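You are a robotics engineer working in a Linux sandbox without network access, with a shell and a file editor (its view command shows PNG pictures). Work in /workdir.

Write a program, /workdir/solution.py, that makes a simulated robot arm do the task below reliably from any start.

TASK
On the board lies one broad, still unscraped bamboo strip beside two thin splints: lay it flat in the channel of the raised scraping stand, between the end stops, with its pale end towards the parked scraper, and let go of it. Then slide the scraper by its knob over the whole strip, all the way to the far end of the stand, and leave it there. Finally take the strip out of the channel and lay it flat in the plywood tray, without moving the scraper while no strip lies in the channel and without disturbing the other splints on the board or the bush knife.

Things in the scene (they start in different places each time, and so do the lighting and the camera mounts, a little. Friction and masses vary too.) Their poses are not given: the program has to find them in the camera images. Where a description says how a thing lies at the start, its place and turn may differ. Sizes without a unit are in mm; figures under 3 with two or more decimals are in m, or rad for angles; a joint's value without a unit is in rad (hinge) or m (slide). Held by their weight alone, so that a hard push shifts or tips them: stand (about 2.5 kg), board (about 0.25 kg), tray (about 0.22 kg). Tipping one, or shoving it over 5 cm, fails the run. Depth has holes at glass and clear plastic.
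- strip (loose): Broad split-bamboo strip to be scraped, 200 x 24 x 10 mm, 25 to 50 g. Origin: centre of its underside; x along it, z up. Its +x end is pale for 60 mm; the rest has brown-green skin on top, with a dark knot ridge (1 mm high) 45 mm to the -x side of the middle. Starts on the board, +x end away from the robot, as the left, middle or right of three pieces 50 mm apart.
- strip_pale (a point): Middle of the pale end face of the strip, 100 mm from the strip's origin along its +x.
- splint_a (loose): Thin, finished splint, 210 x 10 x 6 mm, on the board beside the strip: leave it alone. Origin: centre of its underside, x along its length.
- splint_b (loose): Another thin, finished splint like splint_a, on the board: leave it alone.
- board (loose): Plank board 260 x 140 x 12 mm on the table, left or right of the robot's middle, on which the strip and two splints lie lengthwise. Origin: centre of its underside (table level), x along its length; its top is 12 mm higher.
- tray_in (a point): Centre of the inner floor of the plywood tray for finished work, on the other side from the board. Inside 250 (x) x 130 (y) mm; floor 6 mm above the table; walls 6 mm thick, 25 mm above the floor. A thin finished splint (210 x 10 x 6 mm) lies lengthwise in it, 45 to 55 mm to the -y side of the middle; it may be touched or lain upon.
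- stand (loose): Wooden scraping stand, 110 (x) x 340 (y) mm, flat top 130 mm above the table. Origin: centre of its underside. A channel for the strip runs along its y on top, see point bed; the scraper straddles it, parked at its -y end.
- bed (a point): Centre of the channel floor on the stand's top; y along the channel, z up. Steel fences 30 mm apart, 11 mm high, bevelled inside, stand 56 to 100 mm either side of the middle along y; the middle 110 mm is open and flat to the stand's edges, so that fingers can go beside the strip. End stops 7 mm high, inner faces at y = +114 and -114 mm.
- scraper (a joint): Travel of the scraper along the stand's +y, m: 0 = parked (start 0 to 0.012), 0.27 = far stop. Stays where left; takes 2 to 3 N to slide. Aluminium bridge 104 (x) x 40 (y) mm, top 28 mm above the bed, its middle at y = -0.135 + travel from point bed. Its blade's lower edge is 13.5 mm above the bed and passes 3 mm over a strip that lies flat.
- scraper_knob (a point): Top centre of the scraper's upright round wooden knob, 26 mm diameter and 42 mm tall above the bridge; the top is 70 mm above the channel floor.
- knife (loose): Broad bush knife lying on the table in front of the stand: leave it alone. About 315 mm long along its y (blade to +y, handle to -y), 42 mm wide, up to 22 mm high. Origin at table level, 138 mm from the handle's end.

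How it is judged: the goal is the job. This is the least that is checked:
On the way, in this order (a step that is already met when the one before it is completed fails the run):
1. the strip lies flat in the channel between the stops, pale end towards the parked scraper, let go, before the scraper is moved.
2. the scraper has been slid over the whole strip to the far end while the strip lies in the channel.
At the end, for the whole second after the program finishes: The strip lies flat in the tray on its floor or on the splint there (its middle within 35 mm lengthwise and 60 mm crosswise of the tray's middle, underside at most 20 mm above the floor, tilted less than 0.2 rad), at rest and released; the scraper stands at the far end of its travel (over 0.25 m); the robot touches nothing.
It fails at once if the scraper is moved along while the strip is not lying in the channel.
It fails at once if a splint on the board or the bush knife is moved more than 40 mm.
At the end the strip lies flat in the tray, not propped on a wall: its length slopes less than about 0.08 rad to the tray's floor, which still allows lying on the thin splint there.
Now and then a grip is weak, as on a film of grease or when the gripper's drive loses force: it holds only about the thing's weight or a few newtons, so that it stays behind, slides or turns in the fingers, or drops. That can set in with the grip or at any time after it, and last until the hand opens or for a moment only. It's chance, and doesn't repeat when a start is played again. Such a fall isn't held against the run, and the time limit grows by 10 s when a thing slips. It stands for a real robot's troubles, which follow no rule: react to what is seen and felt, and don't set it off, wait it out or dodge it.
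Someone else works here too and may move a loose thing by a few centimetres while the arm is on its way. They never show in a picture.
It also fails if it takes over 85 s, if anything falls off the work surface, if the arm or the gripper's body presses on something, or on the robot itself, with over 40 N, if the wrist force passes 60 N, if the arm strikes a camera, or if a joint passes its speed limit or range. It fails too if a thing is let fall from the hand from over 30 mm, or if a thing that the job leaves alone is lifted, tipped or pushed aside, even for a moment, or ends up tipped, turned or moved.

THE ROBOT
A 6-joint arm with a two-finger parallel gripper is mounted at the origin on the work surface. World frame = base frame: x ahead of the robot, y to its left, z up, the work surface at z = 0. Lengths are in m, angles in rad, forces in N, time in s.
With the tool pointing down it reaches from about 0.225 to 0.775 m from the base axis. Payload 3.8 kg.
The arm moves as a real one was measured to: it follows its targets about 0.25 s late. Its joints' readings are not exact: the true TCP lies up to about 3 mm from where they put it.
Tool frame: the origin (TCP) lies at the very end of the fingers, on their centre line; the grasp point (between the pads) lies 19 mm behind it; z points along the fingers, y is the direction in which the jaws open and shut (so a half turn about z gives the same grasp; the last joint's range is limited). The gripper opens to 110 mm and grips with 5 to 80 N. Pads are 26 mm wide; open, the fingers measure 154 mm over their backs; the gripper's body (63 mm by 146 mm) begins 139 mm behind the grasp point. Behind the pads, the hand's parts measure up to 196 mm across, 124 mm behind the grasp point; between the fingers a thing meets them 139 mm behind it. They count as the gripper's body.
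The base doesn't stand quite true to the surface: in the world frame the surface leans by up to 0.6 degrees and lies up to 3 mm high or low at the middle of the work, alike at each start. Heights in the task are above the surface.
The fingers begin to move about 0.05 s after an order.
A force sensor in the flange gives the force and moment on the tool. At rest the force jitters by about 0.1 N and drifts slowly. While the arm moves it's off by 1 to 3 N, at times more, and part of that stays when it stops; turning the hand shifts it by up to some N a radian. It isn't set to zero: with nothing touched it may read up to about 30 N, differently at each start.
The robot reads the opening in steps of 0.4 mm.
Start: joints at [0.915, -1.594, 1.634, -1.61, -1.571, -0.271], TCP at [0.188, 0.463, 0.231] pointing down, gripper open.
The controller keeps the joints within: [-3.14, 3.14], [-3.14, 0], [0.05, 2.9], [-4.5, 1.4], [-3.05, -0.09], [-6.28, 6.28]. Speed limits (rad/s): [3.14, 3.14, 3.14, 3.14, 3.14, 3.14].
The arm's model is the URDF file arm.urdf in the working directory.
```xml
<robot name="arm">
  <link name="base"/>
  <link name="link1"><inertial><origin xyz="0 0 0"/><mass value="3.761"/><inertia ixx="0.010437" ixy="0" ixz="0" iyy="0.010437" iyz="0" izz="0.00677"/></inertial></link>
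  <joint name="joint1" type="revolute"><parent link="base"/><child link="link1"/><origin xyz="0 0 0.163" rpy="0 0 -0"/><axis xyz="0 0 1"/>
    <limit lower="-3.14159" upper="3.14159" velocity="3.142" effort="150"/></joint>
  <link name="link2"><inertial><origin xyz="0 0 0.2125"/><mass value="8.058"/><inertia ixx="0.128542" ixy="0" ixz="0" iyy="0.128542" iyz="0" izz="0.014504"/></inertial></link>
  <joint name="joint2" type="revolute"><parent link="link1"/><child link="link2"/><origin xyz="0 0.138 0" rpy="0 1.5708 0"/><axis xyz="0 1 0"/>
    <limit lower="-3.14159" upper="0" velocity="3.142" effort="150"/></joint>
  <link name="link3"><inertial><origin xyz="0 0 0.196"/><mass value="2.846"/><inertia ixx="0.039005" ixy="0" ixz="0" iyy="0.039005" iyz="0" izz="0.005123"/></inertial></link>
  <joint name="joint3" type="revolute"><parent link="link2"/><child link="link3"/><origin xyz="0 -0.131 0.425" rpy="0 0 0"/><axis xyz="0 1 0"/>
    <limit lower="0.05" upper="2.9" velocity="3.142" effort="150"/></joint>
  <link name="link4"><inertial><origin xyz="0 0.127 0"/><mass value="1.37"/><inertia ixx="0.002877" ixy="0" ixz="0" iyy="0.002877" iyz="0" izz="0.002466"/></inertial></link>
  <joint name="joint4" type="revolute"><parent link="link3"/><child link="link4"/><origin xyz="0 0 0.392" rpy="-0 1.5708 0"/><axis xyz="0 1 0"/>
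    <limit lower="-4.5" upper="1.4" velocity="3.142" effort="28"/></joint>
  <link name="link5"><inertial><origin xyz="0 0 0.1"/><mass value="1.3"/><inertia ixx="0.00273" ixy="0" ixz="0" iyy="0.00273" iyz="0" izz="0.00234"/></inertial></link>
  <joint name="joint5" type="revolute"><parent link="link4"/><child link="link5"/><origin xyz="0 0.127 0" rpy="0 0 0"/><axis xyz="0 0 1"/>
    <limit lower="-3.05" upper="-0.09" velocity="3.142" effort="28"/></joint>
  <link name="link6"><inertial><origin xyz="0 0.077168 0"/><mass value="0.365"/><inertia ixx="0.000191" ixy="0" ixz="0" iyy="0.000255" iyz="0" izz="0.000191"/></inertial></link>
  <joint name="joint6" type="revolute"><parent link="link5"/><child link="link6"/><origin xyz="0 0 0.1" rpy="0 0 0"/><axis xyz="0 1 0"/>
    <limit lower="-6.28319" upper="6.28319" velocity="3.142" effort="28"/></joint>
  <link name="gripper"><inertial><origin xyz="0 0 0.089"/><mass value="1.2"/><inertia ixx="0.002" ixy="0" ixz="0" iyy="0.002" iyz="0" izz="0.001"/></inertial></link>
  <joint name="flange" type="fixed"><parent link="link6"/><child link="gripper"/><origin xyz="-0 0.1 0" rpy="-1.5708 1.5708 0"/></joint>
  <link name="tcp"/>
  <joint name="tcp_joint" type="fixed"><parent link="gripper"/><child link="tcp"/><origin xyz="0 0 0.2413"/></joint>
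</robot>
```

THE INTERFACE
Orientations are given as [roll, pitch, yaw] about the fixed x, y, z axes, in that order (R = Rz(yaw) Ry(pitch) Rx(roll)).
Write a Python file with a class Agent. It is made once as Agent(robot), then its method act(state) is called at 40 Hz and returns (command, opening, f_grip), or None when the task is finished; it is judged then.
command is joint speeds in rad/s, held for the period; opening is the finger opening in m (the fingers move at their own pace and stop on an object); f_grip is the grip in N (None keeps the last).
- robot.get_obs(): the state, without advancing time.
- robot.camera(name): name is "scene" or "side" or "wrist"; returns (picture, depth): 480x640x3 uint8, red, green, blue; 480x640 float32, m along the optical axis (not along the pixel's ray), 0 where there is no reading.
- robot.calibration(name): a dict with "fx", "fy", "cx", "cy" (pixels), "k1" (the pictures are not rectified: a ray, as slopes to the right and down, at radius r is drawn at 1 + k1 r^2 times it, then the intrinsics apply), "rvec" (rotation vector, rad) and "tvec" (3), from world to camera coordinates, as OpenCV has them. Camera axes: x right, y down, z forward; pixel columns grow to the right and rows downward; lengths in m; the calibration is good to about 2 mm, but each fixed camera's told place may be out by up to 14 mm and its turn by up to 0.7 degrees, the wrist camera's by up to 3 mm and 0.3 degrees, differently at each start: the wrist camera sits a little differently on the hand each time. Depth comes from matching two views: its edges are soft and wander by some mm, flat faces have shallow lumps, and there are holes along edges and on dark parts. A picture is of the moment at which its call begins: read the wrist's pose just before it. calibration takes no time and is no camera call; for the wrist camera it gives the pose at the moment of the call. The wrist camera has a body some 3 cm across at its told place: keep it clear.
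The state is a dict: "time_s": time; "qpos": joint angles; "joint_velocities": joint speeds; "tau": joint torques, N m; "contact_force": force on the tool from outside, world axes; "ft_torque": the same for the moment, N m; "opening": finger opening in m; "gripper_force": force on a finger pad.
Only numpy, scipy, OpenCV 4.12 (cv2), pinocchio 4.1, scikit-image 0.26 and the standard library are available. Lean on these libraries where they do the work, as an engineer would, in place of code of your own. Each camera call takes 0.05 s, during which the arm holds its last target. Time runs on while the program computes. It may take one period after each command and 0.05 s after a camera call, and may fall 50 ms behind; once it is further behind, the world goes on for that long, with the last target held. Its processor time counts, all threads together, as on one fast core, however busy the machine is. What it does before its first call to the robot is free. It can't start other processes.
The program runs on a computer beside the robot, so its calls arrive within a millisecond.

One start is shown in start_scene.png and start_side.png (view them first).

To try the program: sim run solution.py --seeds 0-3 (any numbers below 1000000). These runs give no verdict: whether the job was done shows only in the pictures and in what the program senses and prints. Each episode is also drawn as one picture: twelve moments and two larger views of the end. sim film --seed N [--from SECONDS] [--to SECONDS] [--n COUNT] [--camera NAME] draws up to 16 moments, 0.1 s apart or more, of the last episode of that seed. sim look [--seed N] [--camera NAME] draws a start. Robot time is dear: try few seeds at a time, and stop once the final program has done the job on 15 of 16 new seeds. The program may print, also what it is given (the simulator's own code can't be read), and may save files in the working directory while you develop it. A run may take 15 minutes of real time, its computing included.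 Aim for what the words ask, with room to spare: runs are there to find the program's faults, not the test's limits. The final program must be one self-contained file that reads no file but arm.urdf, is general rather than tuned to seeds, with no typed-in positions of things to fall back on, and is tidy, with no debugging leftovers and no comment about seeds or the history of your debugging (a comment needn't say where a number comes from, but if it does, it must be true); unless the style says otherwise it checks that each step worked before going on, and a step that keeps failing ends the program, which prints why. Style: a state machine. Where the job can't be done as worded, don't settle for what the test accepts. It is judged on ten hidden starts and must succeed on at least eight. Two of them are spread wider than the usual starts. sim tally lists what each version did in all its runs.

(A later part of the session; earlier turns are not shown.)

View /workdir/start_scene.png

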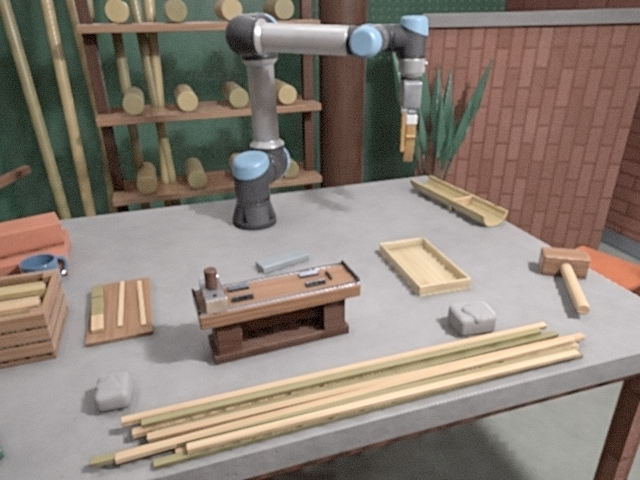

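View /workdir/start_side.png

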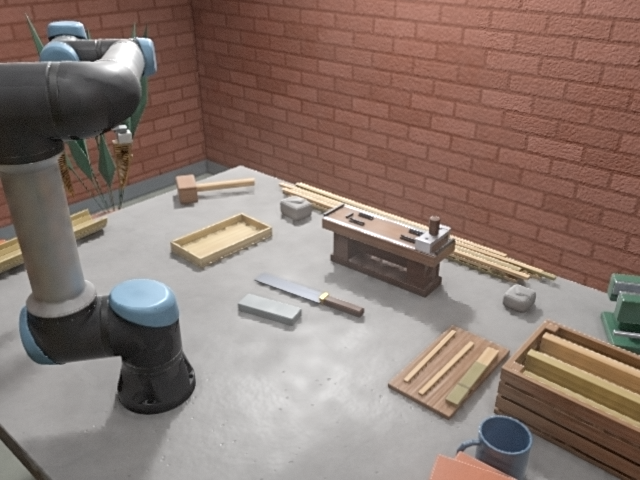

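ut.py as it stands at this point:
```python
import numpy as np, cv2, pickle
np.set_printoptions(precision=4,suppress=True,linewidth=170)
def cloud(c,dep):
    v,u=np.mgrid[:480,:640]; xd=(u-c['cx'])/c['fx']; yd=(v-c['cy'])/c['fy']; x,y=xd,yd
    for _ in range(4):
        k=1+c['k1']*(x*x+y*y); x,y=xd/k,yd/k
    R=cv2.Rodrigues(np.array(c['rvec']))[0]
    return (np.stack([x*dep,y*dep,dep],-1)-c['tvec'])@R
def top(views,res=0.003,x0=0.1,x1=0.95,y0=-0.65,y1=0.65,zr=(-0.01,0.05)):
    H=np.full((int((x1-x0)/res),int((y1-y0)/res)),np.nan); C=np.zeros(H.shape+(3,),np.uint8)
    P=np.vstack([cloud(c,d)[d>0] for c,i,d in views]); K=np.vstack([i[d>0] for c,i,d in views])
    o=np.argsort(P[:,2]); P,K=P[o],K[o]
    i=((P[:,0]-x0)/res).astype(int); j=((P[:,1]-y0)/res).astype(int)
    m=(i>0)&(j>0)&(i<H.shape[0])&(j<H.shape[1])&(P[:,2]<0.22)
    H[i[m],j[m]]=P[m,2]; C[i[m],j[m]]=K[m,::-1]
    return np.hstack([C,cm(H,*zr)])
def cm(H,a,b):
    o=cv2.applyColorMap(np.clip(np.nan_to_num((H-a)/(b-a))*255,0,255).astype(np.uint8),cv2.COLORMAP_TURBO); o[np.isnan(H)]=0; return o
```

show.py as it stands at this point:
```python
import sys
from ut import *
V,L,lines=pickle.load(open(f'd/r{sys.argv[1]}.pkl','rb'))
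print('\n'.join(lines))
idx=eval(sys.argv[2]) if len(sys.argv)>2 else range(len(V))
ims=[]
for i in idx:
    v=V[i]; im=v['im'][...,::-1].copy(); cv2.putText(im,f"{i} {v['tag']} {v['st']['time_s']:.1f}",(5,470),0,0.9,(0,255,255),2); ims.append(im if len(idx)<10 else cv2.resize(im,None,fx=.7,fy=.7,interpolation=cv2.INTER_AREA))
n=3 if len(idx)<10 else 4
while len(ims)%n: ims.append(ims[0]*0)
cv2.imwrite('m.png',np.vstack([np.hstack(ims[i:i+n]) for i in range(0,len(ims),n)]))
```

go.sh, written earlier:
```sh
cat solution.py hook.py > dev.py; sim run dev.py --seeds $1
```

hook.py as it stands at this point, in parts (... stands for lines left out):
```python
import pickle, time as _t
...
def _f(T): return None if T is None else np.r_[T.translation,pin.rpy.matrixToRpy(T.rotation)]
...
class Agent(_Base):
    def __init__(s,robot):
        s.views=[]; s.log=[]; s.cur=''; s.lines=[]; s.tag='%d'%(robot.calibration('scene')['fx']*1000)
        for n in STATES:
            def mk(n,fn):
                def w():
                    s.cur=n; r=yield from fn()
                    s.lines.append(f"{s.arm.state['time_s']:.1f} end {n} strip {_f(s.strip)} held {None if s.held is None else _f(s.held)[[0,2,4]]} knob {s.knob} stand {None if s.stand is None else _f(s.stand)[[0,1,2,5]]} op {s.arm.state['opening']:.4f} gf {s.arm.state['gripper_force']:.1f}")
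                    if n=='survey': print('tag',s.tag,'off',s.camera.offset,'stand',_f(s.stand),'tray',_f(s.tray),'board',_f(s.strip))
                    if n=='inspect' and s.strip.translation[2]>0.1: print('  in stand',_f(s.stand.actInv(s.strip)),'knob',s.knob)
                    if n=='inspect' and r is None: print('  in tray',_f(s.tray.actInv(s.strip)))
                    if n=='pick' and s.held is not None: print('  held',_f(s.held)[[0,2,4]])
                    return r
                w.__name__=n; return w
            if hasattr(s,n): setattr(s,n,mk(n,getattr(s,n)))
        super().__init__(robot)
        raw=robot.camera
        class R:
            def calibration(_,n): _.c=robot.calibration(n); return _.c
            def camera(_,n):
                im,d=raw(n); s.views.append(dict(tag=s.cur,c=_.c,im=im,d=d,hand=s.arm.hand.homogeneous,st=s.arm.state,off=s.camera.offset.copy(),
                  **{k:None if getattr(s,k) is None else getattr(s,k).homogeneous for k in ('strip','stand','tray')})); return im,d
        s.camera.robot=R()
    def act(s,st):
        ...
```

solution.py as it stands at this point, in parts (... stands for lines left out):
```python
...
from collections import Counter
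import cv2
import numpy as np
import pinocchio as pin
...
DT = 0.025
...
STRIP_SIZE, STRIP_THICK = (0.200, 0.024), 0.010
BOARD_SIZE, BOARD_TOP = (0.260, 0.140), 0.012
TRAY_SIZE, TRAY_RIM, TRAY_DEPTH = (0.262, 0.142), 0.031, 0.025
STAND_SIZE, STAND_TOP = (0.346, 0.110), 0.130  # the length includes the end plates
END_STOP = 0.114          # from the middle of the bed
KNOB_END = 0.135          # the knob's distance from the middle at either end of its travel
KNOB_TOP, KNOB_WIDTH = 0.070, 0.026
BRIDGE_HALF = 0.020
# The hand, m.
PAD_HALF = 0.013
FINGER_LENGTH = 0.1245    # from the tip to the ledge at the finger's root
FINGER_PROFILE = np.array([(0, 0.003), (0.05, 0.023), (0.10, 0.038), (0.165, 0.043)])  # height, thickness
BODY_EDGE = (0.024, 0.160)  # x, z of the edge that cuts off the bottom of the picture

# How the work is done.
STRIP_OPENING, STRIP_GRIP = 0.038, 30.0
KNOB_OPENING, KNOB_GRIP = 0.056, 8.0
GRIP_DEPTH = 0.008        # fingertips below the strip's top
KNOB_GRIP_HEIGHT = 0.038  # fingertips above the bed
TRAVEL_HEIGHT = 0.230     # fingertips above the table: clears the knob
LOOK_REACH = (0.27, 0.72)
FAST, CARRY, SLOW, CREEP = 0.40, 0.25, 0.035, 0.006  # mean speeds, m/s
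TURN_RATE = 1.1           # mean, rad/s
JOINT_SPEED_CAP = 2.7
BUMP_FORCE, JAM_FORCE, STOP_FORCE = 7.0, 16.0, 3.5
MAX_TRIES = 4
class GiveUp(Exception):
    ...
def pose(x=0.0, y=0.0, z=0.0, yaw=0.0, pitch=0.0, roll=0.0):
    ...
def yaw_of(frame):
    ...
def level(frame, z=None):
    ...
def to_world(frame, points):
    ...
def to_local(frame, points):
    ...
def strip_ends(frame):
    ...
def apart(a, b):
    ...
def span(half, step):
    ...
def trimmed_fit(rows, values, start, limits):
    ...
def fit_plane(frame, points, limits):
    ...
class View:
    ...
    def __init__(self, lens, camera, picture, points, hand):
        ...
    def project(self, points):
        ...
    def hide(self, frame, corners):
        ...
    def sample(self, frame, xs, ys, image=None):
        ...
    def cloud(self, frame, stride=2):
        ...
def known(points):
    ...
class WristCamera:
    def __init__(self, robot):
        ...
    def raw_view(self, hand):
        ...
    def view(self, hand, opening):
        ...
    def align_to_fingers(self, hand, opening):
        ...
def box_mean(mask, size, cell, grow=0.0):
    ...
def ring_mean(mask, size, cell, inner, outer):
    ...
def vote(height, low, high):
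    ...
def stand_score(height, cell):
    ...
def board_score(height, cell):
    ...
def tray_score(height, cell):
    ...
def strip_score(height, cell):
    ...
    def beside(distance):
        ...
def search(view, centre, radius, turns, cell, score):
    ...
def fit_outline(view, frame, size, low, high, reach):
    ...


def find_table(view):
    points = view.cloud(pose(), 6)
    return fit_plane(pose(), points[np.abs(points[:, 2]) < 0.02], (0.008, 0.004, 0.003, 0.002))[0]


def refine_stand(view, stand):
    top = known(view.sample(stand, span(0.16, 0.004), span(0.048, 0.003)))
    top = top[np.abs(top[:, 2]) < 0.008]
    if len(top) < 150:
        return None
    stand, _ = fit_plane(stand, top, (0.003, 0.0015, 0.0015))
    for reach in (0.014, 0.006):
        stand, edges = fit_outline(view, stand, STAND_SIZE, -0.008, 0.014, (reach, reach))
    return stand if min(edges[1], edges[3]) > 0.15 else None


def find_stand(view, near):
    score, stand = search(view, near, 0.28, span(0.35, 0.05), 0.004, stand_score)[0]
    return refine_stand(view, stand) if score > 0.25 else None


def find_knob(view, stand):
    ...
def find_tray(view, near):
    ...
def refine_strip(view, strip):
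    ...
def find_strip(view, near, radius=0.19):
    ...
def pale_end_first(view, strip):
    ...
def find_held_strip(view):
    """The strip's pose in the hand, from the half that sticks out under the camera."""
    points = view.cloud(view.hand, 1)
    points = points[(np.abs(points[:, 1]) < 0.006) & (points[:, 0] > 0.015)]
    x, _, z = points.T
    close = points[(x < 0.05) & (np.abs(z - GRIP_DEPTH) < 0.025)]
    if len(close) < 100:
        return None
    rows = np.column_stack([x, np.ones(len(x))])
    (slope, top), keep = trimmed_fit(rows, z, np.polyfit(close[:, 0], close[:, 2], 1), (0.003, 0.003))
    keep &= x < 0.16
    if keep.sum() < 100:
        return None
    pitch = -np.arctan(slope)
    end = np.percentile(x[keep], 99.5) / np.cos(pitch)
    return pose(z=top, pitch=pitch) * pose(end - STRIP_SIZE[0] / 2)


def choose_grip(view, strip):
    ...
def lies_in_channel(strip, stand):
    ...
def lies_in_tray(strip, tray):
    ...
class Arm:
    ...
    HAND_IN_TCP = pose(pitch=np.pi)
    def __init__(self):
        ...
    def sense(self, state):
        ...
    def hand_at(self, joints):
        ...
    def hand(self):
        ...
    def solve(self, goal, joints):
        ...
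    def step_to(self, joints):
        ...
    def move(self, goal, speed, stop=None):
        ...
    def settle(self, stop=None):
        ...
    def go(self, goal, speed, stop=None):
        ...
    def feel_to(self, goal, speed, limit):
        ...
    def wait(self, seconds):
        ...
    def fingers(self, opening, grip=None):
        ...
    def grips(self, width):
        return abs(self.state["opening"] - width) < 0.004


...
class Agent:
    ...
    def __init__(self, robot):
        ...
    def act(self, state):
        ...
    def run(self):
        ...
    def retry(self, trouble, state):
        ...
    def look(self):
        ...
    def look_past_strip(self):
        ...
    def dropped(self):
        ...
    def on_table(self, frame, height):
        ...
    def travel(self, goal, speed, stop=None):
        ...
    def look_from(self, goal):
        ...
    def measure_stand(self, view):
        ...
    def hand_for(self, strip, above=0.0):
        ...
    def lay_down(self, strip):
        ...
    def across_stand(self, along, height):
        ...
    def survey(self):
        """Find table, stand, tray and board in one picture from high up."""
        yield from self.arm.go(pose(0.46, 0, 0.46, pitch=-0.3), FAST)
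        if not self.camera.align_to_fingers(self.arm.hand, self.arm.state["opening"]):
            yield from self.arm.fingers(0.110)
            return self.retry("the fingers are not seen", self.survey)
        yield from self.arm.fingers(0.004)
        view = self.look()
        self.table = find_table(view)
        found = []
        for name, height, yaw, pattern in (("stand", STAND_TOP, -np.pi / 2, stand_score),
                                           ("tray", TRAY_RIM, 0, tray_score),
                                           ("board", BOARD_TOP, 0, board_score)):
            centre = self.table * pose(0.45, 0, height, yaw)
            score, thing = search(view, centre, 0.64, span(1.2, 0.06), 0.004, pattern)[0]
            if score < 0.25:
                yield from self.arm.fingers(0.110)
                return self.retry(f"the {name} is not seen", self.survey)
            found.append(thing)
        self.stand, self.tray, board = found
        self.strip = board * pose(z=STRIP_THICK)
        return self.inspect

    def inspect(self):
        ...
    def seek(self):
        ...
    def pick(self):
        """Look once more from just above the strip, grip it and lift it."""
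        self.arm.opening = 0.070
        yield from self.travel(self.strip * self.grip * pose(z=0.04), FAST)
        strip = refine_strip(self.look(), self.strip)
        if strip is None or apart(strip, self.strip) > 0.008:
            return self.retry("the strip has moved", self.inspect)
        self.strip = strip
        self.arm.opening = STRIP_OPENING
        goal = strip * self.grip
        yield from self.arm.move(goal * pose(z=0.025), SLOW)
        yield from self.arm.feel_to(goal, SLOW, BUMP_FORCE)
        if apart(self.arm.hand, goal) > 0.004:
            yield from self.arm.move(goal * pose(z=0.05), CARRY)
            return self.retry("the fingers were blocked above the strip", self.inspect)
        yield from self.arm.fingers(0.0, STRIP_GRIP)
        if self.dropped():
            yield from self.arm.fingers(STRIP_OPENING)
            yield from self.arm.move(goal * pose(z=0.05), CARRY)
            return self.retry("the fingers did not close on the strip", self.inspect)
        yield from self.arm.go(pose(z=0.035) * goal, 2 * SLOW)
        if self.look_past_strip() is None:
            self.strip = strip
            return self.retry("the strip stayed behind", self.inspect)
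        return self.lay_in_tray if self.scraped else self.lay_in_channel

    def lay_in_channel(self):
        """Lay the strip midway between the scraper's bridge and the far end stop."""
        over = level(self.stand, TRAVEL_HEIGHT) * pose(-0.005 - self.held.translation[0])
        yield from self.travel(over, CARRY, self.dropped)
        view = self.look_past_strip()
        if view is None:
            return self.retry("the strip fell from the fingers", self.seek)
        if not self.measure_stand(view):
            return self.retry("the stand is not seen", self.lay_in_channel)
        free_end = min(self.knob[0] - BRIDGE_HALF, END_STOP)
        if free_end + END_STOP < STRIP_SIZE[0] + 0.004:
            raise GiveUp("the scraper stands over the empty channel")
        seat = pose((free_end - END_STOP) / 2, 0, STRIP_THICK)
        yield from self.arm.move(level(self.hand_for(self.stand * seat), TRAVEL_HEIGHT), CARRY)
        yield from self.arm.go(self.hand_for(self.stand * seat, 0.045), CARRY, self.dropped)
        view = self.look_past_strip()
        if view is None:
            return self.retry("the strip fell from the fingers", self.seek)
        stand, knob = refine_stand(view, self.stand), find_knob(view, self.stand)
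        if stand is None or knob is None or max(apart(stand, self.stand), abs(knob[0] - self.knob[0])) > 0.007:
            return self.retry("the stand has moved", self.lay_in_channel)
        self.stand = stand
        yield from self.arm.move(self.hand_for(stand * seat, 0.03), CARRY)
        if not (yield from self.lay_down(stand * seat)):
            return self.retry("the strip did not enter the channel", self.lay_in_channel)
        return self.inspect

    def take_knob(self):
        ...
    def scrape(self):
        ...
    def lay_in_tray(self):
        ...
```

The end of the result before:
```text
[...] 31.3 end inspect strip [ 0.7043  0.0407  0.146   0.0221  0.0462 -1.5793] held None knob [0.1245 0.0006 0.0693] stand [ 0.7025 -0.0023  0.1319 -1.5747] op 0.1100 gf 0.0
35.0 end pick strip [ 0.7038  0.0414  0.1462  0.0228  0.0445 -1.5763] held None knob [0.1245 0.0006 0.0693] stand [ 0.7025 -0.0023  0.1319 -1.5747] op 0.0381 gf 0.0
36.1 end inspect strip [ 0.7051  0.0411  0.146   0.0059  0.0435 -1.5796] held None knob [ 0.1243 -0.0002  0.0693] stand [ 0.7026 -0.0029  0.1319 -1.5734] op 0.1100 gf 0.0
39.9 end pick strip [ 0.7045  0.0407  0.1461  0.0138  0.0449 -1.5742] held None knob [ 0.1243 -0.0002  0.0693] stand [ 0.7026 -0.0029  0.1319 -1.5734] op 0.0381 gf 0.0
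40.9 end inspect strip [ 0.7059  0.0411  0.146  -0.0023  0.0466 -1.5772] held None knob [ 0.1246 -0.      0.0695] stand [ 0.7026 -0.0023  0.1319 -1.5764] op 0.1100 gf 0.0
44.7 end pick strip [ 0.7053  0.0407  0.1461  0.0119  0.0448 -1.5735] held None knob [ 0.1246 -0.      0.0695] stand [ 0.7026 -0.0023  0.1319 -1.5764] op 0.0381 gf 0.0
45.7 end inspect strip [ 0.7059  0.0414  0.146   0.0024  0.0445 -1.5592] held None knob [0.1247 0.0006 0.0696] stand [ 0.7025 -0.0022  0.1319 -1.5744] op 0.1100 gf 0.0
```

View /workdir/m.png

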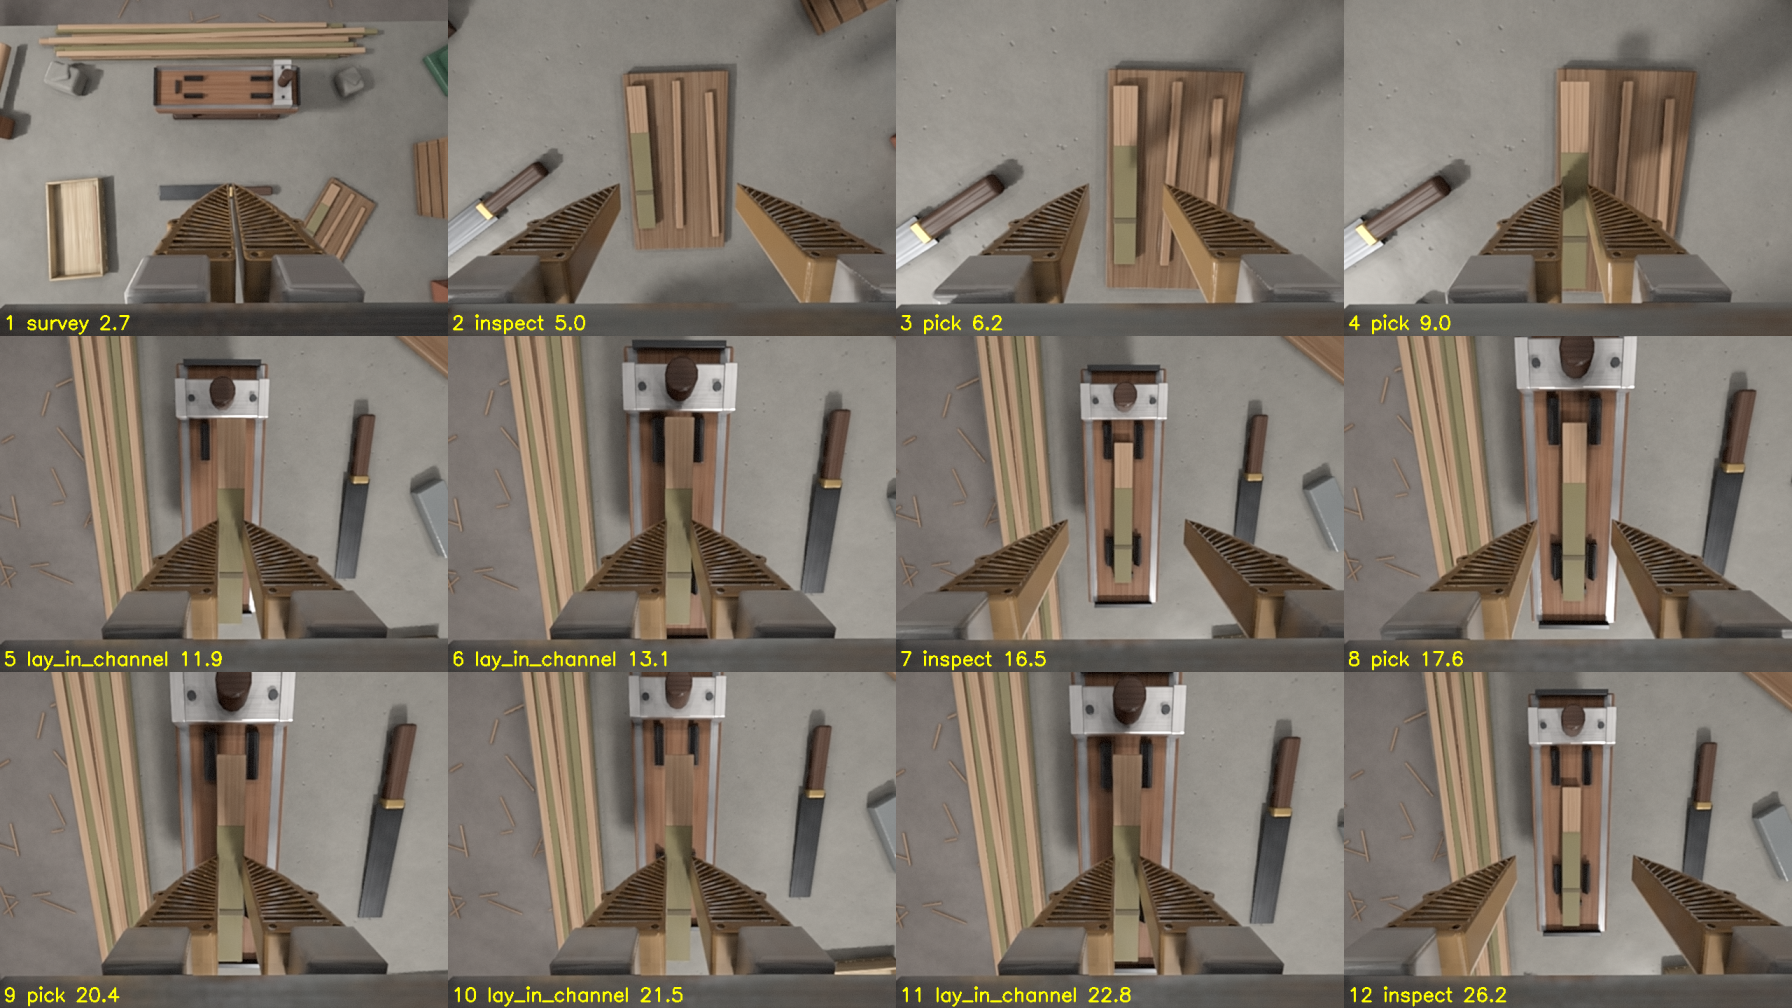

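```bash
cd /workdir; cat > tr.py <<'E'
import sys
from ut import *
np.set_printoptions(threshold=10**6)
V,L,lines=pickle.load(open(f'd/r{sys.argv[1]}.pkl','rb'))
a=list(map(float,sys.argv[3:]))
for t0,t1 in zip(a[::2],a[1::2]):
    X=L[(L[:,0]>=t0)&(L[:,0]<=t1)].copy(); X[:,4:7]-=X[0,4:7]
    for r in X[::int(sys.argv[2])]: print('%.3f  p %.1f %.1f %.1f  F %.1f %.1f %.1f  op %.1f gf %.1f'%(r[0],*(r[1:4]*1000),*r[4:7],r[7]*1000,r[8]))
    print()
E
python3 tr.py 491072 3 7 8.5 14.2 15.2 28.2 29.8 33.2 34.6
cat > off.py <<'E'
from ut import *
from solution import *
class R:
    def calibration(s,n): return s.v['c']
    def camera(s,n): return s.v['im'],s.v['d']
def load(tag): return pickle.load(open(f'd/r{tag}.pkl','rb'))[0]
def mk(v):
    r=R(); r.v=v; c=WristCamera(r); c.offset=v['off']; return c.view(pin.SE3(v['hand']),v['st']['opening'])
def f(T): return None if T is None else np.r_[T.translation,pin.rpy.matrixToRpy(T.rotation)]
S=pin.SE3
E
python3 -c "
from off import *
V=load(491072)
for i,v in enumerate(V):
  if v['tag']=='inspect':
    w=mk(v); s=pale_end_first(w,find_strip(w,S(v['strip']))); print(i,f(choose_grip(w,s)))
"; sim film --seed 0 --from 28.4 --to 29.9 --n 8 --camera wrist
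```

```text
7.017  p 378.5 -253.6 41.3  F 0.0 0.0 0.0  op 38.1 gf 0.0
7.092  p 378.6 -253.6 38.6  F -0.3 0.5 0.3  op 38.1 gf 0.0
7.167  p 378.6 -253.5 35.0  F 0.4 0.8 1.0  op 38.1 gf 0.0
7.242  p 378.6 -253.5 31.2  F 0.8 0.5 -0.8  op 38.1 gf 0.0
7.317  p 378.6 -253.4 27.3  F 0.5 0.0 -0.4  op 38.1 gf 0.0
7.392  p 378.6 -253.4 24.1  F 0.1 0.2 0.5  op 38.1 gf 0.0
7.467  p 378.6 -253.3 21.6  F 0.2 -0.0 -0.6  op 38.1 gf 0.0
7.542  p 378.6 -253.3 20.0  F 0.7 1.0 -0.3  op 38.1 gf 0.0
7.617  p 378.6 -253.3 19.0  F 0.4 0.3 -0.3  op 38.1 gf 0.0
7.692  p 378.6 -253.3 18.5  F 0.8 0.6 -0.3  op 38.1 gf 0.0
7.767  p 378.6 -253.3 18.2  F 0.6 0.3 -0.3  op 38.1 gf 0.0
7.842  p 378.6 -253.3 18.0  F 0.7 0.3 -0.2  op 29.0 gf 0.0
7.917  p 378.6 -253.3 18.0  F 0.1 1.2 1.5  op 21.4 gf 30.0
7.992  p 378.6 -253.3 18.0  F 0.1 0.6 1.8  op 21.4 gf 30.0
8.067  p 378.6 -253.3 18.0  F -0.0 0.8 2.3  op 21.4 gf 30.0
8.142  p 378.6 -253.3 18.0  F 0.1 0.8 2.5  op 21.4 gf 30.0
8.217  p 378.6 -253.2 18.1  F 0.3 0.3 -0.7  op 21.4 gf 30.0
8.292  p 378.5 -253.2 19.5  F 0.7 0.2 -1.8  op 21.4 gf 30.0
8.367  p 378.5 -253.1 23.0  F -0.0 -0.9 -2.2  op 21.4 gf 30.0
8.442  p 378.6 -253.2 28.7  F -0.5 -0.2 -1.7  op 21.4 gf 30.0

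14.217  p 701.8 18.8 142.1  F 0.0 0.0 0.0  op 21.4 gf 30.0
14.292  p 701.9 18.8 139.4  F -0.1 0.3 2.0  op 21.4 gf 30.0
14.367  p 701.9 18.8 137.7  F -3.9 0.3 13.3  op 21.4 gf 30.0
14.442  p 702.2 18.7 137.6  F -3.5 0.3 15.1  op 21.4 gf 30.0
14.517  p 702.2 18.7 137.8  F -1.8 0.3 8.5  op 21.4 gf 30.0
14.592  p 702.2 18.7 137.9  F 0.1 0.4 3.6  op 21.4 gf 30.0
14.667  p 702.1 18.7 138.0  F 0.2 -0.0 2.1  op 21.4 gf 30.0
14.742  p 702.0 18.6 138.1  F 0.1 0.2 1.1  op 21.4 gf 30.0
14.817  p 701.9 18.6 138.2  F -0.2 0.1 0.2  op 33.0 gf 0.0
14.892  p 701.9 18.6 138.2  F -0.2 0.1 0.7  op 36.9 gf 0.0
14.967  p 701.9 18.6 138.3  F -0.1 -0.0 0.5  op 37.7 gf 0.0
15.042  p 701.9 18.6 138.3  F -0.3 0.1 0.0  op 38.1 gf 0.0
15.117  p 701.9 18.6 138.3  F -0.0 0.0 0.1  op 38.1 gf 0.0
15.192  p 701.9 18.6 138.4  F 0.1 0.5 0.2  op 38.1 gf 0.0

28.217  p 703.3 30.0 158.3  F 0.0 0.0 0.0  op 38.1 gf 0.0
28.292  p 703.4 30.1 154.9  F 0.4 -0.1 0.4  op 38.1 gf 0.0
28.367  p 703.4 30.3 151.0  F 0.3 -0.3 0.4  op 38.1 gf 0.0
28.442  p 703.4 30.5 147.1  F -0.0 -1.0 -0.2  op 38.1 gf 0.0
28.517  p 703.4 30.6 143.8  F 0.1 -1.5 -0.4  op 38.1 gf 0.0
28.592  p 703.4 30.7 141.4  F 0.6 -0.7 -0.9  op 38.1 gf 0.0
28.667  p 703.3 30.8 139.8  F 1.2 -0.4 -0.5  op 38.1 gf 0.0
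28.742  p 703.4 30.8 138.8  F 0.4 -0.3 0.0  op 38.1 gf 0.0
28.817  p 703.4 30.9 138.3  F 0.8 -0.6 -0.4  op 38.1 gf 0.0
28.892  p 703.4 30.9 138.0  F 1.0 -0.4 0.0  op 38.1 gf 0.0
28.967  p 703.4 30.9 137.8  F 1.0 -0.3 0.1  op 29.0 gf 0.0
29.042  p 703.4 30.9 137.8  F 0.4 -0.2 0.5  op 21.4 gf 30.0
29.117  p 703.4 30.9 137.8  F 0.6 -0.4 0.8  op 21.4 gf 30.0
29.192  p 703.4 30.9 137.8  F 0.4 -0.7 0.5  op 19.8 gf 22.5
29.267  p 703.4 30.9 137.7  F 0.7 -0.4 0.3  op 23.0 gf 2.8
29.342  p 703.3 30.9 137.9  F 0.7 -0.1 -0.3  op 23.4 gf 2.2
29.417  p 703.3 30.9 139.2  F 0.8 -0.7 -0.6  op 23.4 gf 2.2
29.492  p 703.3 30.9 142.8  F 0.4 0.2 -1.6  op 21.8 gf 2.1
29.567  p 703.4 30.9 148.5  F 0.3 -0.7 -1.3  op 5.6 gf 0.0
29.642  p 703.5 30.9 155.4  F 0.8 -0.1 -2.1  op 1.2 gf 0.0
29.717  p 703.6 30.9 161.7  F 0.6 -0.4 -1.2  op 0.4 gf 0.0
29.792  p 703.6 30.9 166.2  F 0.2 0.5 -0.7  op 0.4 gf 0.0

33.217  p 703.5 30.7 161.2  F 0.0 0.0 0.0  op 38.1 gf 0.0
33.292  p 703.5 30.8 158.5  F -0.6 0.4 -0.1  op 38.1 gf 0.0
33.367  p 703.7 31.0 155.0  F -0.8 -1.2 0.1  op 38.1 gf 0.0
33.442  p 703.7 31.2 151.1  F -0.6 -0.5 -0.3  op 38.1 gf 0.0
33.517  p 703.8 31.3 147.2  F -1.4 -0.4 -0.8  op 38.1 gf 0.0
33.592  p 703.8 31.5 143.9  F -0.4 -0.4 -0.6  op 38.1 gf 0.0
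33.667  p 703.9 31.6 141.5  F -0.4 -0.8 -0.2  op 38.1 gf 0.0
33.742  p 703.9 31.7 139.9  F -0.9 -0.7 -1.3  op 38.1 gf 0.0
33.817  p 703.9 31.7 138.9  F -0.2 -0.5 -0.3  op 38.1 gf 0.0
33.892  p 703.9 31.8 138.4  F -0.7 -0.7 -0.0  op 38.1 gf 0.0
33.967  p 703.9 31.8 138.1  F -1.4 -0.7 -0.4  op 38.1 gf 0.0
34.042  p 703.9 31.8 137.9  F -0.6 -0.7 -0.2  op 29.0 gf 0.0
34.117  p 704.0 31.8 137.9  F -1.0 -0.4 0.3  op 18.7 gf 30.0
34.192  p 704.0 31.8 137.8  F -1.1 -0.5 0.4  op 18.7 gf 30.0
34.267  p 704.0 31.8 137.8  F -0.9 -0.4 0.5  op 18.7 gf 30.0
34.342  p 704.0 31.8 137.8  F -0.5 -0.3 -0.3  op 27.8 gf 0.0
34.417  p 704.0 31.8 137.7  F -1.2 -0.7 -0.4  op 35.7 gf 0.0
34.492  p 704.0 31.8 137.7  F -0.5 -0.2 -0.5  op 37.7 gf 0.0
34.567  p 704.0 31.8 137.7  F -0.8 -0.8 -0.3  op 37.7 gf 0.0

2 [ 0.     0.    -0.008  0.    -0.     0.   ]
7 [ 0.     0.    -0.008  0.    -0.     0.   ]
12 [ 0.01   0.    -0.008  0.    -0.     0.   ]
15 [ 0.01   0.    -0.008  0.    -0.     0.   ]
17 [ 0.01   0.    -0.008  0.    -0.     0.   ]
19 [ 0.01   0.    -0.008  0.    -0.     0.   ]
21 [ 0.01   0.    -0.008  0.    -0.     0.   ]
picture: /workdir/pics/part_0_0.png
```

```bash
cd /workdir; cat > ed.py <<'E'
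def edit(*pairs):
    s=open('solution.py').read()
    for a,b in pairs:
        assert s.count(a)==1,(s.count(a),a)
        s=s.replace(a,b)
    open('solution.py','w').write(s)
E
python3 - <<'E'
from ed import edit
edit(
("STRIP_OPENING, STRIP_GRIP = 0.038, 30.0","STRIP_OPENING, STRIP_GRIP = 0.038, 22.0"),
("""    keep &= x < 0.16
    if keep.sum() < 100:
        return None
    pitch = -np.arctan(slope)
    end = np.percentile(x[keep], 99.5) / np.cos(pitch)
    return pose(z=top, pitch=pitch) * pose(end - STRIP_SIZE[0] / 2)
""","""    face = pose(z=top, pitch=-np.arctan(slope))
    along = np.arange(0.03, STRIP_SIZE[0], 0.0005)
    height = view.sample(view.hand * face, along, span(0.006, 0.001))[..., 2]
    end = along[np.argmax((np.abs(height) < 0.004).mean(axis=1) < 0.5)]
    return face * pose(end - STRIP_SIZE[0] / 2) if end > 0.04 else None
"""),
("(slope, top), keep = trimmed_fit","(slope, top), _ = trimmed_fit"),
("""        return abs(self.state["opening"] - width) < 0.004
""","""        \"\"\"Whether something of this width is between the pads, which give by some mm.\"\"\"
        return -0.009 < self.state["opening"] - width < 0.004

    def grips_firmly(self, width):
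        return self.grips(width) and self.state["gripper_force"] > 0.5 * self.grip
"""),
("""        if self.dropped():
            yield from self.arm.fingers(STRIP_OPENING)
            yield from self.arm.move(goal * pose(z=0.05), CARRY)
            return self.retry("the fingers did not close on the strip", self.inspect)""",
"""        if not self.arm.grips_firmly(STRIP_SIZE[1]):
            yield from self.arm.fingers(STRIP_OPENING)
            yield from self.arm.move(goal * pose(z=0.05), CARRY)
            return self.retry("the fingers have no firm hold of the strip", self.inspect)"""),
("def refine_stand(view, stand):\n","def refine_stand(view, stand, needs_end=False):\n    \"\"\"Fit the stand's top near a guess; with neither end in view it keeps its place lengthwise.\"\"\"\n"),
("    return stand if min(edges[1], edges[3]) > 0.15 else None","    fits = min(edges[1], edges[3]) > 0.15 and (max(edges[0], edges[2]) > 0.3 or not needs_end)\n    return stand if fits else None"),
("return refine_stand(view, stand) if score","return refine_stand(view, stand, needs_end=True) if score"),
("""        over = level(self.stand, TRAVEL_HEIGHT) * pose(-0.005 - self.held.translation[0])
""","""        misses = self.setbacks["the stand is not seen"]
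        over = level(self.stand, TRAVEL_HEIGHT) * pose(0.03 * misses, 0, 0.02 * misses)
"""),
("pose(0.46, 0, 0.46, pitch=-0.3)","pose(0.42, 0, 0.46, pitch=-0.27)"),
)
E
python3 -c "
from off import *
V=load(491072)
for i in (4,5,6,9,10,11): print(f(find_held_strip(mk(V[i]))))
"; sh go.sh 0-1
```

```text
[-0.001   0.      0.0077  0.      0.0013  0.    ]
[-0.001   0.      0.0077  0.      0.0008  0.    ]
[-0.001   0.      0.0076  0.      0.      0.    ]
[-0.002   0.      0.008   0.      0.0017  0.    ]
[-0.002   0.      0.0078 -0.     -0.0005  0.    ]
[-0.002   0.      0.0079  0.      0.0015  0.    ]
seed 0: ran (42.13 s, 0.1 s of it while the program computed)
  peaks (forces smoothed over 0.04 s; joint_speed as a share of its limit): {'wrist_N': 7.33, 'joint_speed': 0.67}
  printed:
    tag 491072 off [ 0.     -0.001  -0.0001] stand [ 0.694  -0.0038  0.1328 -0.0004 -0.0015 -1.5708] tray [ 0.3539  0.399   0.0333 -0.0014  0.0005  0.06  ] board [ 0.3438 -0.2861  0.0253 -0.0015 -0.0004 -0.54  ]
      held [-0.001   0.0078  0.0012]
      in stand [-0.0015  0.0007  0.01   -0.005   0.0047 -0.0063] knob [0.1264 0.0011 0.0694]
      in stand [-0.0022  0.0006  0.01    0.0136  0.0032 -0.0074] knob [-0.1302  0.0003  0.0692]
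      held [-0.0015  0.0078 -0.0005]
      in tray [ 0.0018  0.0011 -0.0165  0.      0.0066 -0.0024]
    Done: the scraped strip lies in the tray.
seed 1: ran (41.31 s, 0.11 s of it while the program computed)
  peaks (forces smoothed over 0.04 s; joint_speed as a share of its limit): {'wrist_N': 7.17, 'joint_speed': 0.79}
  printed:
    tag 491072 off [ 0.      0.0019 -0.0007] stand [ 0.6314  0.0667  0.1312 -0.001  -0.0042 -1.4508] tray [ 0.4163  0.2386  0.0315 -0.0043  0.0002 -0.06  ] board [ 0.5381 -0.2419  0.0245 -0.004   0.0015  0.24  ]
      held [-0.0005  0.0079  0.0035]
      in stand [ 0.0025  0.0006  0.0101  0.0075  0.0042 -0.0098] knob [0.1323 0.0011 0.0695]
      in stand [ 0.0031  0.0007  0.0101  0.003   0.0055 -0.011 ] knob [-0.1294  0.0011  0.0692]
      held [0.     0.008  0.0041]
      in tray [ 0.0022  0.0004 -0.0144 -0.0071  0.0075  0.0023]
    Done: the scraped strip lies in the tray.
seed 0 drawn, picture: /workdir/pics/film_5_0.png
seed 1 drawn, picture: /workdir/pics/film_5_1.png
2 run
```

```bash
cd /workdir; sed -i "s/robot.calibration('scene')\['fx'\]\*1000/robot.calibration('scene')['rvec'][0]*1e6%1e5/" hook.py; python3 show.py 491072 "range(1,17)" | cut -c1-30; python3 tr.py 491072 4 19.5 27.5
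```

View /workdir/pics/film_5_1.png

View /workdir/m.png

```text
2.6 end survey strip [ 0.5381 
5.0 end inspect strip [ 0.5187
9.0 end pick strip [ 0.5185 -0
15.1 end lay_in_channel strip 
16.2 end inspect strip [ 0.639
19.8 end take_knob strip [ 0.6
28.6 end scrape strip [ 0.6391
28.7 end inspect strip [ 0.638
32.6 end pick strip [ 0.6377  
38.9 end lay_in_tray strip [ 0
40.0 end inspect strip [ 0.418
19.508  p 653.8 -62.0 169.8  F 0.0 0.0 0.0  op 56.0 gf 0.0
19.608  p 653.8 -62.0 169.7  F -0.4 -0.1 0.0  op 30.2 gf 0.0
19.708  p 653.8 -62.0 169.6  F -0.6 -0.3 0.5  op 24.2 gf 8.0
19.808  p 653.8 -62.0 169.6  F -0.7 -0.6 0.7  op 24.2 gf 8.0
19.908  p 653.8 -62.0 169.6  F -0.6 -0.6 0.4  op 24.2 gf 8.0
20.008  p 653.8 -61.9 169.6  F -0.5 -0.2 0.5  op 24.2 gf 8.0
20.108  p 653.8 -61.8 169.6  F -0.2 -1.9 0.3  op 24.2 gf 8.0
20.208  p 653.7 -61.2 169.6  F -0.2 -2.1 0.3  op 24.2 gf 8.0
20.308  p 653.5 -59.7 169.6  F -0.0 -2.5 -0.4  op 24.2 gf 8.0
20.408  p 653.2 -57.2 169.6  F 0.3 -2.4 -0.4  op 24.2 gf 8.0
20.508  p 652.9 -53.7 169.6  F 1.1 -2.5 -0.1  op 24.2 gf 8.0
20.608  p 652.3 -48.9 169.6  F 0.2 -3.8 -0.7  op 24.2 gf 8.0
20.708  p 651.6 -42.7 169.6  F 1.3 -2.9 -0.4  op 24.2 gf 8.0
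20.808  p 650.8 -35.3 169.6  F 0.9 -3.5 -0.8  op 24.2 gf 8.0
20.908  p 649.9 -26.5 169.5  F 0.8 -3.9 -1.6  op 24.2 gf 8.0
21.008  p 648.8 -16.5 169.5  F 2.4 -2.1 -1.2  op 24.2 gf 8.0
21.108  p 647.5 -5.3 169.5  F 2.7 -2.6 -1.8  op 24.2 gf 8.0
21.208  p 646.2 6.9 169.5  F 2.6 -2.8 -2.6  op 24.2 gf 8.0
21.308  p 644.7 20.0 169.4  F 3.7 -3.1 -2.7  op 24.2 gf 8.0
21.408  p 643.2 33.8 169.4  F 4.5 -3.6 -2.8  op 24.2 gf 8.0
21.508  p 641.6 48.0 169.4  F 4.1 -2.9 -4.6  op 24.2 gf 8.0
21.608  p 639.9 62.6 169.3  F 3.6 -3.5 -2.9  op 24.2 gf 8.0
21.708  p 638.2 77.2 169.3  F 4.4 -2.7 -2.2  op 24.2 gf 8.0
21.808  p 636.5 91.7 169.3  F 4.6 -2.6 -2.2  op 24.2 gf 8.0
21.908  p 634.8 105.8 169.2  F 3.6 -3.6 -3.6  op 24.2 gf 8.0
22.008  p 633.2 119.4 169.2  F 5.0 -2.2 -4.2  op 24.2 gf 8.0
22.108  p 631.7 132.3 169.2  F 5.3 -1.6 -3.9  op 24.2 gf 8.0
22.208  p 630.2 144.3 169.1  F 4.9 -2.2 -5.8  op 24.2 gf 8.0
22.308  p 628.6 155.3 168.9  F 3.6 -2.7 -4.9  op 24.2 gf 8.0
22.408  p 627.5 165.0 168.9  F 3.0 -2.5 -5.1  op 24.2 gf 8.0
22.508  p 626.5 173.5 168.9  F 3.3 -2.9 -4.5  op 24.2 gf 8.0
22.608  p 625.6 180.7 168.8  F 3.4 -2.1 -4.4  op 24.2 gf 8.0
22.708  p 624.8 186.5 168.8  F 2.8 -2.5 -5.0  op 24.2 gf 8.0
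22.808  p 624.3 191.1 168.8  F 3.2 -1.8 -4.6  op 24.2 gf 8.0
22.908  p 623.9 194.4 168.8  F 3.2 -1.7 -4.7  op 24.2 gf 8.0
23.008  p 623.6 196.6 168.8  F 3.0 -1.8 -4.4  op 24.2 gf 8.0
23.108  p 623.4 197.9 168.8  F 2.6 -1.5 -4.9  op 24.2 gf 8.0
23.208  p 623.3 198.6 168.8  F 2.9 -1.7 -4.8  op 24.2 gf 8.0
23.308  p 623.3 198.9 168.8  F 2.8 -2.3 -4.8  op 24.2 gf 8.0
23.408  p 623.3 199.1 168.8  F 2.7 -2.1 -4.6  op 24.2 gf 8.0
23.508  p 623.3 199.1 168.8  F 2.9 -1.9 -4.6  op 24.2 gf 8.0
23.608  p 623.2 199.2 168.8  F 2.8 -1.9 -4.9  op 24.2 gf 8.0
23.708  p 623.2 199.2 168.8  F 3.1 -1.9 -4.9  op 24.2 gf 8.0
23.808  p 623.2 199.2 168.8  F 2.9 -1.9 -4.6  op 24.2 gf 8.0
23.908  p 623.2 199.2 168.8  F 2.8 -1.9 -4.8  op 24.2 gf 8.0
24.008  p 623.2 199.2 168.8  F 2.7 -2.0 -4.5  op 24.2 gf 8.0
24.108  p 623.2 199.2 168.8  F 2.9 -1.7 -5.0  op 24.2 gf 8.0
24.208  p 623.2 199.2 168.8  F 2.7 -2.0 -4.8  op 24.2 gf 8.0
24.308  p 623.2 199.2 168.8  F 2.8 -1.8 -4.9  op 24.2 gf 8.0
24.408  p 623.2 199.2 168.8  F 2.9 -1.9 -4.9  op 24.2 gf 8.0
24.508  p 623.2 199.2 168.8  F 3.1 -1.7 -4.9  op 24.2 gf 8.0
24.608  p 623.2 199.3 168.8  F 3.2 -2.0 -4.5  op 24.2 gf 8.0
24.708  p 623.2 199.5 168.8  F 2.8 -1.9 -5.2  op 24.2 gf 8.0
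24.808  p 623.2 199.8 168.8  F 3.3 -1.8 -4.7  op 24.2 gf 8.0
24.908  p 623.1 200.2 168.8  F 2.9 -2.1 -5.0  op 24.2 gf 8.0
25.008  p 623.1 200.8 168.8  F 3.5 -2.3 -4.9  op 24.2 gf 8.0
25.108  p 623.0 201.6 168.8  F 3.2 -2.1 -4.7  op 24.2 gf 8.0
25.208  p 622.9 202.4 168.8  F 2.9 -2.1 -4.4  op 24.2 gf 8.0
25.308  p 622.7 203.1 168.8  F 2.4 -5.5 -4.2  op 24.2 gf 8.0
25.408  p 622.5 203.8 168.7  F 0.8 -5.8 -4.1  op 24.2 gf 8.0
25.508  p 622.6 203.6 168.7  F 0.8 -2.1 -3.1  op 24.2 gf 8.0
25.608  p 622.6 203.4 168.6  F -0.1 0.8 -2.1  op 24.2 gf 8.0
25.708  p 622.6 203.3 168.6  F 0.2 2.0 -2.1  op 24.2 gf 8.0
25.808  p 622.6 203.1 168.6  F -0.4 2.1 -1.8  op 24.2 gf 8.0
25.908  p 622.6 203.0 168.6  F -0.2 2.0 -2.0  op 24.2 gf 8.0
26.008  p 622.7 202.7 168.6  F -0.3 0.1 -0.5  op 33.3 gf 0.0
26.108  p 622.8 202.6 168.7  F -0.3 -0.3 -0.4  op 52.8 gf 0.0
26.208  p 622.8 202.6 168.7  F 0.1 -0.0 -0.5  op 55.6 gf 0.0
26.308  p 622.8 202.6 168.7  F -0.3 -0.2 -0.6  op 56.0 gf 0.0
26.408  p 622.8 202.6 168.7  F -0.3 -0.2 -0.7  op 56.0 gf 0.0
26.508  p 622.6 202.6 170.1  F -0.7 0.3 -2.2  op 56.0 gf 0.0
26.608  p 622.6 202.6 178.0  F -0.5 0.5 -3.3  op 56.0 gf 0.0
26.708  p 623.1 202.6 193.8  F -1.8 -0.2 -0.4  op 56.0 gf 0.0
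26.808  p 623.5 202.6 210.0  F -0.6 -0.2 0.5  op 59.2 gf 0.0
26.908  p 623.4 202.6 220.2  F -0.8 -0.0 0.5  op 91.7 gf 0.0
27.008  p 623.2 202.0 225.5  F -0.4 0.8 -0.2  op 107.6 gf 0.0
27.108  p 623.2 200.0 228.3  F -1.0 -0.0 -0.5  op 109.6 gf 0.0
27.208  p 623.7 195.6 230.2  F -0.4 1.1 -0.5  op 110.0 gf 0.0
27.308  p 624.6 188.2 231.9  F -1.3 0.9 0.1  op 110.0 gf 0.0
27.408  p 625.9 177.8 233.8  F -1.4 1.9 0.1  op 110.0 gf 0.0

Traceback (most recent call last):
  File "/workdir/show.py", line 8, in <module>
    v=V[i]; im=v['im'][...,::-1].copy(); cv2.putText(im,f"{i} {v['tag']} {v['st']['time_s']:.1f}",(5,470),0,0.9,(0,255,255),2); ims.append(im if len(idx)<10 else cv2.resize(im,None,fx=.7,fy=.7,interpolation=cv2.INTER_AREA))
      ~^^^
IndexError: list index out of range
```

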